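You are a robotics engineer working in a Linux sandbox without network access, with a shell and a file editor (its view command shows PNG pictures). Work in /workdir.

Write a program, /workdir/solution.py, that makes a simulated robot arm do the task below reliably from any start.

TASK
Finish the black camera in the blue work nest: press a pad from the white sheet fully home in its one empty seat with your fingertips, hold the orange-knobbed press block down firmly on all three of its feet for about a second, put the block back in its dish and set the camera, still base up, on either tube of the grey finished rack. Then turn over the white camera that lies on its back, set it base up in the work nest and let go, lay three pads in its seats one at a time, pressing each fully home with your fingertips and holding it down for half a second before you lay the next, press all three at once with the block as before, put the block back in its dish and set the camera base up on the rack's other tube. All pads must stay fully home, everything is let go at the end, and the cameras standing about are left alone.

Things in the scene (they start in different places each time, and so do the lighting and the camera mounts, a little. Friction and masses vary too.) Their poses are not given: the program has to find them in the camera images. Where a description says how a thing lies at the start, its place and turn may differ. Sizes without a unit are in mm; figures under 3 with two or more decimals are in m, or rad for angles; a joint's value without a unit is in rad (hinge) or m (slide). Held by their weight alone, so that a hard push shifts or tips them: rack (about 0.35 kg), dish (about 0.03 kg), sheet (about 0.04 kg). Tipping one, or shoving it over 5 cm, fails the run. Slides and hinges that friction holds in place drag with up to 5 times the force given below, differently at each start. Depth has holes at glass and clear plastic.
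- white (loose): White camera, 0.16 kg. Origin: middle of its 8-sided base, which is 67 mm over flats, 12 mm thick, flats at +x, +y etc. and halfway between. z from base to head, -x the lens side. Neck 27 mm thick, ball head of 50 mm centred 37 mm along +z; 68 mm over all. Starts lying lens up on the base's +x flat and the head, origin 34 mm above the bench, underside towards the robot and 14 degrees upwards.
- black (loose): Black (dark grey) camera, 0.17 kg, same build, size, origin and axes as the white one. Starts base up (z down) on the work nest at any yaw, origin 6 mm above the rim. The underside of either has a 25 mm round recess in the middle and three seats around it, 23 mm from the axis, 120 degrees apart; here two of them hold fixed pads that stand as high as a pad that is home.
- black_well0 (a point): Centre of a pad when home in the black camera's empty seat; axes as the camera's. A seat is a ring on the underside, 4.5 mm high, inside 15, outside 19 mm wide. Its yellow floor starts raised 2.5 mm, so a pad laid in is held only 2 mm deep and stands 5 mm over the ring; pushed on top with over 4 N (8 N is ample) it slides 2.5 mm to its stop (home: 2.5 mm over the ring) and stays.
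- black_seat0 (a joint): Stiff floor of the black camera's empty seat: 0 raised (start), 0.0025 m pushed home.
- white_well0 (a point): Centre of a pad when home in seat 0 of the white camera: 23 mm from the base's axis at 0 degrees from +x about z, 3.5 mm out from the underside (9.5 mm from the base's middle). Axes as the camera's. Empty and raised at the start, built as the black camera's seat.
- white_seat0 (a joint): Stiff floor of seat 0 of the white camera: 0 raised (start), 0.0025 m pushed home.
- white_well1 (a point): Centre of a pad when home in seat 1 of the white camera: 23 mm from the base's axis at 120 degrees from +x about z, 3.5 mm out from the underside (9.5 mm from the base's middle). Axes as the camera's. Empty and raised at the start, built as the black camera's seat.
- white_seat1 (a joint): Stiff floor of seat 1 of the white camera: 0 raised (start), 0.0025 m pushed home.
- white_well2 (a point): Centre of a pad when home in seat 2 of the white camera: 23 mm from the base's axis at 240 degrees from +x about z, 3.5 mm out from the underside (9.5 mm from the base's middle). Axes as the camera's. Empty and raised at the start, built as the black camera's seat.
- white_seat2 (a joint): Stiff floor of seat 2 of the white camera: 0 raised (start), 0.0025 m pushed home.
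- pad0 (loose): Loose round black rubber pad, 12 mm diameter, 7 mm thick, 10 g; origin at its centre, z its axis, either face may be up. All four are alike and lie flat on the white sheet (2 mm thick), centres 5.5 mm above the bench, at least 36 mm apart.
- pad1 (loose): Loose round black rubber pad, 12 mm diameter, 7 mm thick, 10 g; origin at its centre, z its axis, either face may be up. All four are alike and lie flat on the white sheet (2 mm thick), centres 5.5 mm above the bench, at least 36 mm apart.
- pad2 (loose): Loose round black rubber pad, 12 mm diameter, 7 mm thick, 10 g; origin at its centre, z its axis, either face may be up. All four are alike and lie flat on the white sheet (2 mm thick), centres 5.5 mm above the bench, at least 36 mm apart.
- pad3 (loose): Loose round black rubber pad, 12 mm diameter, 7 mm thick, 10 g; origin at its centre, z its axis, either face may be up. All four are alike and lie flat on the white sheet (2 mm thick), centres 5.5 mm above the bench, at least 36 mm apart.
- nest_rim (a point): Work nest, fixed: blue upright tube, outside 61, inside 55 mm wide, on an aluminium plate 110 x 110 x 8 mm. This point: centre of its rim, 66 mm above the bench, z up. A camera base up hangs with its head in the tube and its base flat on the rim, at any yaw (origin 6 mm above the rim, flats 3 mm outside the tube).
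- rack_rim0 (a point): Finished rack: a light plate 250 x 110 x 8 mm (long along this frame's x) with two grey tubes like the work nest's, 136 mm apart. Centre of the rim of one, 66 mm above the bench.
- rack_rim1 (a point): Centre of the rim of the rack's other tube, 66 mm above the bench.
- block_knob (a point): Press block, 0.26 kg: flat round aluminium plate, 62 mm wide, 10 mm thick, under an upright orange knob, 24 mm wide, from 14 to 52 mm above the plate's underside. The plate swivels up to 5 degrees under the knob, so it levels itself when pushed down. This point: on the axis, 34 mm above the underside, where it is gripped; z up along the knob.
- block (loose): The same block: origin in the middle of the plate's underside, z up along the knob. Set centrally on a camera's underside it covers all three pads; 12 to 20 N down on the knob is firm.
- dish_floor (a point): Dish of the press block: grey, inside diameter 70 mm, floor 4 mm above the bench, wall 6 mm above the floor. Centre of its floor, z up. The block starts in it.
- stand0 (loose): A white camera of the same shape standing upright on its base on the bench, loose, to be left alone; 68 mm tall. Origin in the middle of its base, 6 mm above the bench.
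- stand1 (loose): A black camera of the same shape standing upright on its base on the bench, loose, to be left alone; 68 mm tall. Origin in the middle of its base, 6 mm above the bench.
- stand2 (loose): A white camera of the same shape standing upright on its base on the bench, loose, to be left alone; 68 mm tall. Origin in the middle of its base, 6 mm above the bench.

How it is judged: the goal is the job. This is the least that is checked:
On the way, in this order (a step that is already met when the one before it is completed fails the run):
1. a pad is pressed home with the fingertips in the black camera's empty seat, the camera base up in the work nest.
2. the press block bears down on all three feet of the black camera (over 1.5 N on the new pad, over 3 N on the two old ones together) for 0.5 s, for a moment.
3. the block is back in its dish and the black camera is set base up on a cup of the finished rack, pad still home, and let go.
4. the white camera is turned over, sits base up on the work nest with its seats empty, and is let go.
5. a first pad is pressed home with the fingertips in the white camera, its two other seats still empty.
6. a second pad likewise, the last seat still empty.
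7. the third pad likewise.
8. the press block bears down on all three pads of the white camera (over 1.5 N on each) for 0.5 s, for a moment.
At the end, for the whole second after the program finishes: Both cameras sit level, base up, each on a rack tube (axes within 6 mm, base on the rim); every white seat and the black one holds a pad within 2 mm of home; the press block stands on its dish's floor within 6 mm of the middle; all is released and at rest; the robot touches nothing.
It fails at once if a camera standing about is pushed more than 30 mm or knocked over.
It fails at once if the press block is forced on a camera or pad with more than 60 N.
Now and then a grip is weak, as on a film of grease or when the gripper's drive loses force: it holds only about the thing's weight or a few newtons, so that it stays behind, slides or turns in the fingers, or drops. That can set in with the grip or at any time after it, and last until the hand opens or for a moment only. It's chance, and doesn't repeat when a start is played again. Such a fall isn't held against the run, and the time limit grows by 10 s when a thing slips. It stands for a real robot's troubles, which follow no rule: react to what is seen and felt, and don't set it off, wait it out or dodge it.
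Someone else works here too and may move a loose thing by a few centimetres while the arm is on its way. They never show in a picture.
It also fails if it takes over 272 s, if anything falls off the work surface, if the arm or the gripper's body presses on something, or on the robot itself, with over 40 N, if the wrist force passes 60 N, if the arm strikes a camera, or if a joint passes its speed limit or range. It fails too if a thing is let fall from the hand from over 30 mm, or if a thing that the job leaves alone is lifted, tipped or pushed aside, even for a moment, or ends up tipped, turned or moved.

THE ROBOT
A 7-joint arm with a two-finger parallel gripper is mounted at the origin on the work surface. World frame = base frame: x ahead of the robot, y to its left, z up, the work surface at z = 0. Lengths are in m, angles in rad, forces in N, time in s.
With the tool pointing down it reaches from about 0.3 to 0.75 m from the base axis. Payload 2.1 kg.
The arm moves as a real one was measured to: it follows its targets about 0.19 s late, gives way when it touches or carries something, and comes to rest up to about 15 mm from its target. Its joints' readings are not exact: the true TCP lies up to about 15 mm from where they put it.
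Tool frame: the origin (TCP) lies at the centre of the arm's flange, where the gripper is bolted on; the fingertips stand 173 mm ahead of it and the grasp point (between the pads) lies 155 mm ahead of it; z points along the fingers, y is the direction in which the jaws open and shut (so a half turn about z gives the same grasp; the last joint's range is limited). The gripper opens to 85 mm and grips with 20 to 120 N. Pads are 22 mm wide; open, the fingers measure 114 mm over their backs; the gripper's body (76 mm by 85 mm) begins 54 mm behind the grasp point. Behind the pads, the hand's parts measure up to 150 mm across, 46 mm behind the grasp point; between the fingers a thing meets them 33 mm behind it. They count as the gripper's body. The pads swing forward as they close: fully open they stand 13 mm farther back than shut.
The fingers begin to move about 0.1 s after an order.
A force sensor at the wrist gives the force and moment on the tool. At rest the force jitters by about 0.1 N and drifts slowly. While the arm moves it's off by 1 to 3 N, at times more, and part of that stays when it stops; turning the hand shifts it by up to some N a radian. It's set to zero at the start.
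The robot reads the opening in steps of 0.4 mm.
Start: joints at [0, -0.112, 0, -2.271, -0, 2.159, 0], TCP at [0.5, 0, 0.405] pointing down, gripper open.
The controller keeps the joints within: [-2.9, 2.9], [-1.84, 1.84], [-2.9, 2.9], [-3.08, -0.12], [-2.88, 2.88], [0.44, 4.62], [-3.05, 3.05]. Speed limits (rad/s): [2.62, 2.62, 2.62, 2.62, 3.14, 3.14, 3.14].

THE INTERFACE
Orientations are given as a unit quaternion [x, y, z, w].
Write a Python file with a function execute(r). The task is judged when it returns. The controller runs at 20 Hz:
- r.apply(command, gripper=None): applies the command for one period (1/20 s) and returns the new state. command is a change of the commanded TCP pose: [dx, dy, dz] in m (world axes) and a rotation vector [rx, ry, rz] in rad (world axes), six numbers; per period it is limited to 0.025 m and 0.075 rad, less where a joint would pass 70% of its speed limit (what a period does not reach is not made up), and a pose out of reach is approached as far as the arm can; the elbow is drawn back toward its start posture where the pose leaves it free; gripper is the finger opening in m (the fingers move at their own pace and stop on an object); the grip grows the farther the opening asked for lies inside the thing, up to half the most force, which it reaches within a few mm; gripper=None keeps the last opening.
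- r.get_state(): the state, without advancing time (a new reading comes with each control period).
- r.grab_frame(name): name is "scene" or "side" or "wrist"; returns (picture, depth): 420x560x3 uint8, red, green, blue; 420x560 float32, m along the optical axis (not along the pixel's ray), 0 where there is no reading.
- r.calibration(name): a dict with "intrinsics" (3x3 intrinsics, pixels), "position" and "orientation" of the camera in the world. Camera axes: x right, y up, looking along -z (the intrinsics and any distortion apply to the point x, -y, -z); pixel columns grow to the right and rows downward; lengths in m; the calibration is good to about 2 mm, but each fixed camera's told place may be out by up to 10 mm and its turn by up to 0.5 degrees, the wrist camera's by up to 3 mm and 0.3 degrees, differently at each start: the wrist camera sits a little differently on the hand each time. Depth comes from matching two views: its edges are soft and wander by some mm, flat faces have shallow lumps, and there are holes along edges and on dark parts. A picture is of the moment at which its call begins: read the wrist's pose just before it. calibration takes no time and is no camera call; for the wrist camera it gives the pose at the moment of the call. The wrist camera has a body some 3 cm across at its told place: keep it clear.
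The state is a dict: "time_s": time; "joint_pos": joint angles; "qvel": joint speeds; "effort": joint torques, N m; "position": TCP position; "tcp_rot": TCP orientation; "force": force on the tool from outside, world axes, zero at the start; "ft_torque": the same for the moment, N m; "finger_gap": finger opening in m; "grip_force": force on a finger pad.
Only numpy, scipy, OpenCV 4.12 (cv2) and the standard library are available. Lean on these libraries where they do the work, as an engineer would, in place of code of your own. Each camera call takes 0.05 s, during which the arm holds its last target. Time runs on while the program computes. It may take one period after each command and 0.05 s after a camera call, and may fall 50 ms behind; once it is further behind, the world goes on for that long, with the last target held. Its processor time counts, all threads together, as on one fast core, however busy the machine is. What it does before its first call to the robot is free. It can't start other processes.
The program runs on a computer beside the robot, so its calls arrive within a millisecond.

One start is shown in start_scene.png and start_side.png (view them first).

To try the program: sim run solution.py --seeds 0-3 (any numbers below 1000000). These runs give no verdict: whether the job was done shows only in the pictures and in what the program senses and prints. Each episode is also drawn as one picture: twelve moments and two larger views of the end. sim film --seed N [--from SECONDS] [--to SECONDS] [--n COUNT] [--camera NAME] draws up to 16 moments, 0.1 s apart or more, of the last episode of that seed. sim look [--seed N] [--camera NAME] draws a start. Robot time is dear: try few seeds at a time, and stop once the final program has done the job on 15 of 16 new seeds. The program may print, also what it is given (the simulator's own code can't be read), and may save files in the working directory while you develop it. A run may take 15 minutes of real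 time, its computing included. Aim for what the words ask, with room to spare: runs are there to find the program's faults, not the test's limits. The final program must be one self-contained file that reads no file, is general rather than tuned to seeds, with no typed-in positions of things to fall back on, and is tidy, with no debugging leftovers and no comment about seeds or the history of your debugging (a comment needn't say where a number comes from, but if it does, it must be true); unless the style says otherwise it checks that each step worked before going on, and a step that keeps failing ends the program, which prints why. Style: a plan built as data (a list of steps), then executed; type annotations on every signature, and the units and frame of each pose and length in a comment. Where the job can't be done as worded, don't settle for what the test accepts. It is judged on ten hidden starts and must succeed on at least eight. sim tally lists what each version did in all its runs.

View /workdir/start_scene.png

View /workdir/start_side.png

```bash
cd /workdir; ls -la; sim --help; sim run --help; sim film --help; sim look --help; nproc; python3 -V; python3 -c "import matplotlib; print('mpl')"
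```

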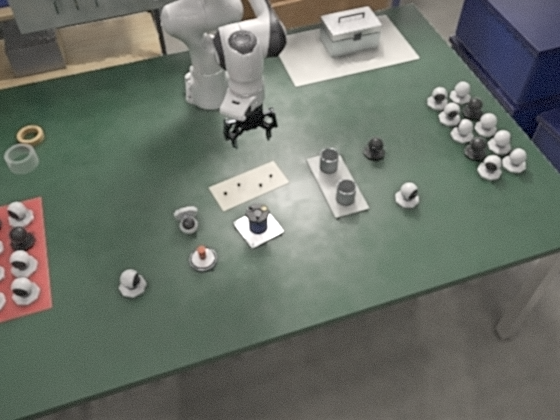

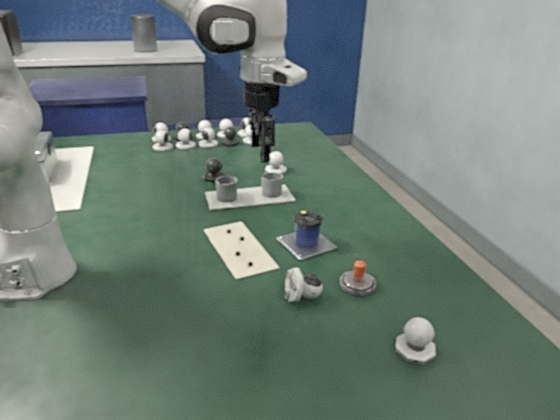

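```text
total 664
drwxr-xr-x  3 agent agent   4096 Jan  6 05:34 .
drwxr-xr-x 23 root  root    4096 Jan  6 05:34 ..
drwxr-xr-x  2 agent agent   4096 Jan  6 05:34 pics
-rw-r--r--  1 agent agent 350939 Jan  1  1970 start_scene.png
-rw-r--r--  1 agent agent 313818 Jan  1  1970 start_side.png
usage: sim [-h] {run,look,film,tally} ...

positional arguments:
  {run,look,film,tally}

options:
  -h, --help            show this help message and exit
usage: sim run [-h] [--seeds SEEDS] [--film] program

positional arguments:
  program

options:
  -h, --help     show this help message and exit
  --seeds SEEDS
  --film
usage: sim film [-h] [--seed SEED] [--from START] [--to STOP] [--n N]
                [--camera CAMERA]

options:
  -h, --help       show this help message and exit
  --seed SEED
  --from START
  --to STOP
  --n N
  --camera CAMERA
usage: sim look [-h] [--seed SEED] [--camera CAMERA]

options:
  -h, --help       show this help message and exit
  --seed SEED
  --camera CAMERA
4
Python 3.13.15
Traceback (most recent call last):
  File "<string>", line 1, in <module>
    import matplotlib; print('mpl')
    ^^^^^^^^^^^^^^^^^
ModuleNotFoundError: No module named 'matplotlib'
```

```bash
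cd /workdir; mkdir -p d; cat > p0.py <<'E'
import numpy as np, pickle, time, os
def execute(r):
    out={}
    s=r.get_state(); print(s)
    for n in ("scene","side","wrist"):
        c=r.calibration(n); im,d=r.grab_frame(n); out[n]=(im,d,c); print(n,c)
    out['s']=s
    pickle.dump(out,open('d/start_%d.pkl'%(time.time()*1000%1e9),'wb'))
E
time sim run p0.py --seeds 0-1; ls d pics; for i in 0 1 2 3 4 5; do sim look --seed $i; done; sim look --seed 0 --camera wrist; sim tally
```

```text
seed 0: ran (1.45 s)
  peaks (forces smoothed over 0.04 s; joint_speed as a share of its limit): {'wrist_N': 0.03, 'joint_speed': 0.0}
  printed:
    {'time_s': 0.0, 'joint_pos': array([-2.81838871e-05, -1.08991162e-01,  5.41489616e-05, -2.27195219e+00,
           -1.36787329e-07,  2.15898900e+00,  5.33649470e-05]), 'qvel': array([-0.00388083, -0.00153279, -0.00303355,  0.00011844,  0.00193752,
            0.00587055, -0.00018607]), 'effort': array([-7.64940706e-03, -2.72109872e+01, -1.08137684e-01,  2.32314597e+01,
            6.65781873e-01,  2.49725267e+00,  5.04726402e-02]), 'position': array([4.99877788e-01, 1.32247978e-05, 4.02870489e-01]), 'tcp_rot': array([ 9.99998028e-01, -1.38283469e-05, -1.98601175e-03,  3.08031491e-06]), 'force': array([0., 0., 0.]), 'ft_torque': array([-0.00144246, -0.00093304, -0.00216969]), 'grip_force': 0.0, 'finger_gap': 0.085555}
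    scene {'intrinsics': array([[572.9094385 ,   0.        , 277.80076465],
           [  0.        , 572.9094385 , 197.58488909],
           [  0.        ,   0.        ,   1.        ]]), 'position': array([ 1.55970129, -0.27110633,  1.41267029]), 'orientation': array([0.26992287, 0.19209783, 0.55455345, 0.7633548 ])}
    side {'intrinsics': array([[459.07850139,   0.        , 272.89880731],
           [  0.        , 459.07850139, 207.49434963],
           [  0.        ,   0.        ,   1.        ]]), 'position': array([ 0.27299336, -0.92563514,  0.59230007]), 'orientation': array([ 0.51761759, -0.07772772, -0.12165344,  0.84334505])}
    wrist {'intrinsics': array([[452.49641726,   0.        , 276.79843799],
           [  0.        , 452.49641726, 209.02084529],
           [  0.        ,   0.        ,   1.        ]]), 'position': array([0.4242182 , 0.01293294, 0.37282519]), 'orientation': array([-0.10554916, -0.10551052,  0.69938067,  0.69899469])}
seed 1: ran (1.45 s)
  peaks (forces smoothed over 0.04 s; joint_speed as a share of its limit): {'wrist_N': 0.03, 'joint_speed': 0.0}
  printed:
    {'time_s': 0.0, 'joint_pos': array([ 5.97120492e-06, -1.08959861e-01,  6.51665090e-06, -2.27198619e+00,
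            9.51160642e-06,  2.15907934e+00, -1.41450867e-05]), 'qvel': array([-0.00332767, -0.00012797,  0.00418344,  0.00339089,  0.00241235,
            0.00299924,  0.00089766]), 'effort': array([-6.58580036e-03, -2.72030729e+01, -1.04333018e-01,  2.32408807e+01,
            6.72831781e-01,  2.50029230e+00,  5.03487244e-02]), 'position': array([4.99881063e-01, 6.65478474e-06, 4.02847379e-01]), 'tcp_rot': array([ 9.99998053e-01,  1.06494663e-05, -1.97349035e-03, -3.59846100e-06]), 'force': array([0., 0., 0.]), 'ft_torque': array([ 0.00214107, -0.00489868,  0.00144932]), 'grip_force': 0.0, 'finger_gap': 0.085555}
    scene {'intrinsics': array([[572.9094385 ,   0.        , 277.80076465],
           [  0.        , 572.9094385 , 197.58488909],
           [  0.        ,   0.        ,   1.        ]]), 'position': array([ 1.56422517, -0.29135171,  1.37046487]), 'orientation': array([0.27746437, 0.19166158, 0.54597099, 0.76693875])}
    side {'intrinsics': array([[459.07850139,   0.        , 272.89880731],
           [  0.        , 459.07850139, 207.49434963],
           [  0.        ,   0.        ,   1.        ]]), 'position': array([ 0.27267165, -0.91172203,  0.60719912]), 'orientation': array([ 0.51218922, -0.06815508, -0.13748451,  0.84505331])}
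    wrist {'intrinsics': array([[452.49641726,   0.        , 276.79843799],
           [  0.        , 452.49641726, 209.02084529],
           [  0.        ,   0.        ,   1.        ]]), 'position': array([0.42421823, 0.01293419, 0.37282715]), 'orientation': array([-0.10554916, -0.10551052,  0.69938067,  0.69899469])}
2 run
d:
start_213827868.pkl
start_213828081.pkl

pics:
picture: /workdir/pics/look_1.png
picture: /workdir/pics/look_2.png
picture: /workdir/pics/look_3.png
picture: /workdir/pics/look_4.png
picture: /workdir/pics/look_5.png
picture: /workdir/pics/look_6.png
picture: /workdir/pics/look_7.png
version 1, p0.py: 2 runs, on seeds 0-1; peak wrist force 0 N, highest fall 0 mm, largest shift of a thing to be left alone 0 mm
The program as it stands hasn't run.

real	0m4.011s
user	0m0.023s
sys	0m0.008s
```

```bash
cd /workdir; python3 -c "
import cv2,numpy as np
im=[cv2.imread(f'pics/look_{i}.png') for i in range(1,8)]
print([i.shape for i in im])
cv2.imwrite('d/m.png',np.vstack([np.hstack(im[:3]),np.hstack(im[3:6])]))
"
```

View /workdir/d/m.png

View /workdir/pics/look_7.png

```text
[(420, 560, 3), (420, 560, 3), (420, 560, 3), (420, 560, 3), (420, 560, 3), (420, 560, 3), (420, 560, 3)]
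```

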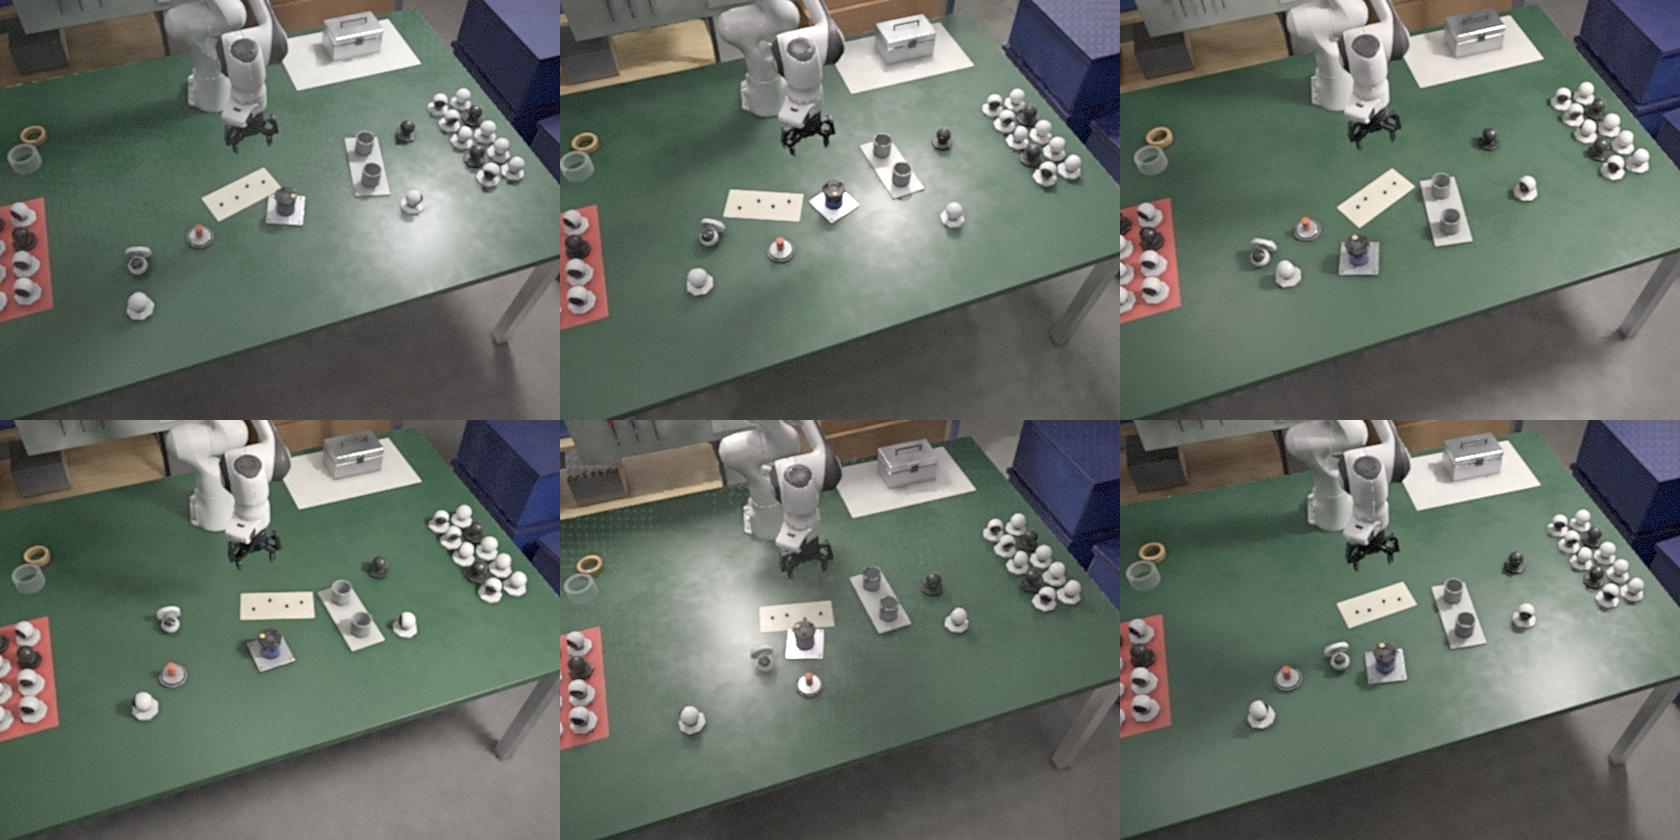

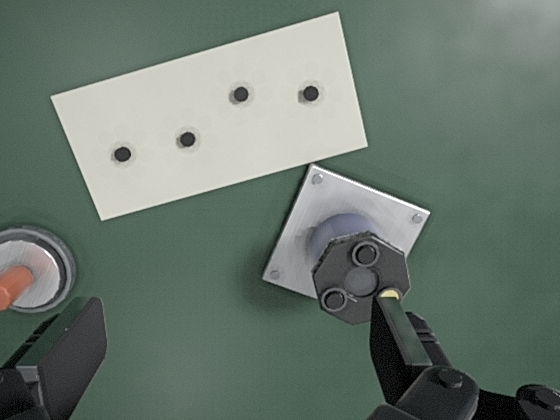

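```bash
cd /workdir; cat > v0.py <<'E'
import pickle,glob,numpy as np,cv2
from scipy.spatial.transform import Rotation as R
o=pickle.load(open(sorted(glob.glob('d/start_*'))[0],'rb'))
rows=[]
for n in ('scene','side','wrist'):
    im,d,c=o[n];K=c['intrinsics'];v,u=np.mgrid[:420,:560]
    P=np.stack([(u-K[0,2])/K[0,0]*d,-(v-K[1,2])/K[1,1]*d,-d],-1)@R.from_quat(c['orientation']).as_matrix().T+c['position']
    h=cv2.applyColorMap(np.clip((P[...,2]+.02)/.12*255,0,255).astype('uint8'),cv2.COLORMAP_TURBO);h[d==0]=0
    m=(d>0)&(abs(P[...,2])<.025)&(P[...,0]>.25)&(P[...,0]<.8)&(abs(P[...,1])<.5)&(im[...,1].astype(int)>im[...,0]+15)
    A=np.c_[P[m][:,:2],np.ones(m.sum())];k=np.linalg.lstsq(A,P[m][:,2],rcond=None)[0];print(n,k,np.std(A@k-P[m][:,2]),d[d>0].min())
    rows.append(cv2.resize(np.hstack([im[...,::-1],h]),None,fx=1.5,fy=1.5))
cv2.imwrite('d/m.png',np.vstack(rows))
E
python3 v0.py
```

View /workdir/d/m.png

```text
scene [-0.00023194  0.00813696 -0.00174214] 0.004761461524749954 1.2891173
side [-0.00413205 -0.00030779 -0.00292083] 0.0020084025114862126 0.68822426
wrist [ 0.01151902 -0.02768862 -0.00015521] 0.000988554138416755 0.08043292
```

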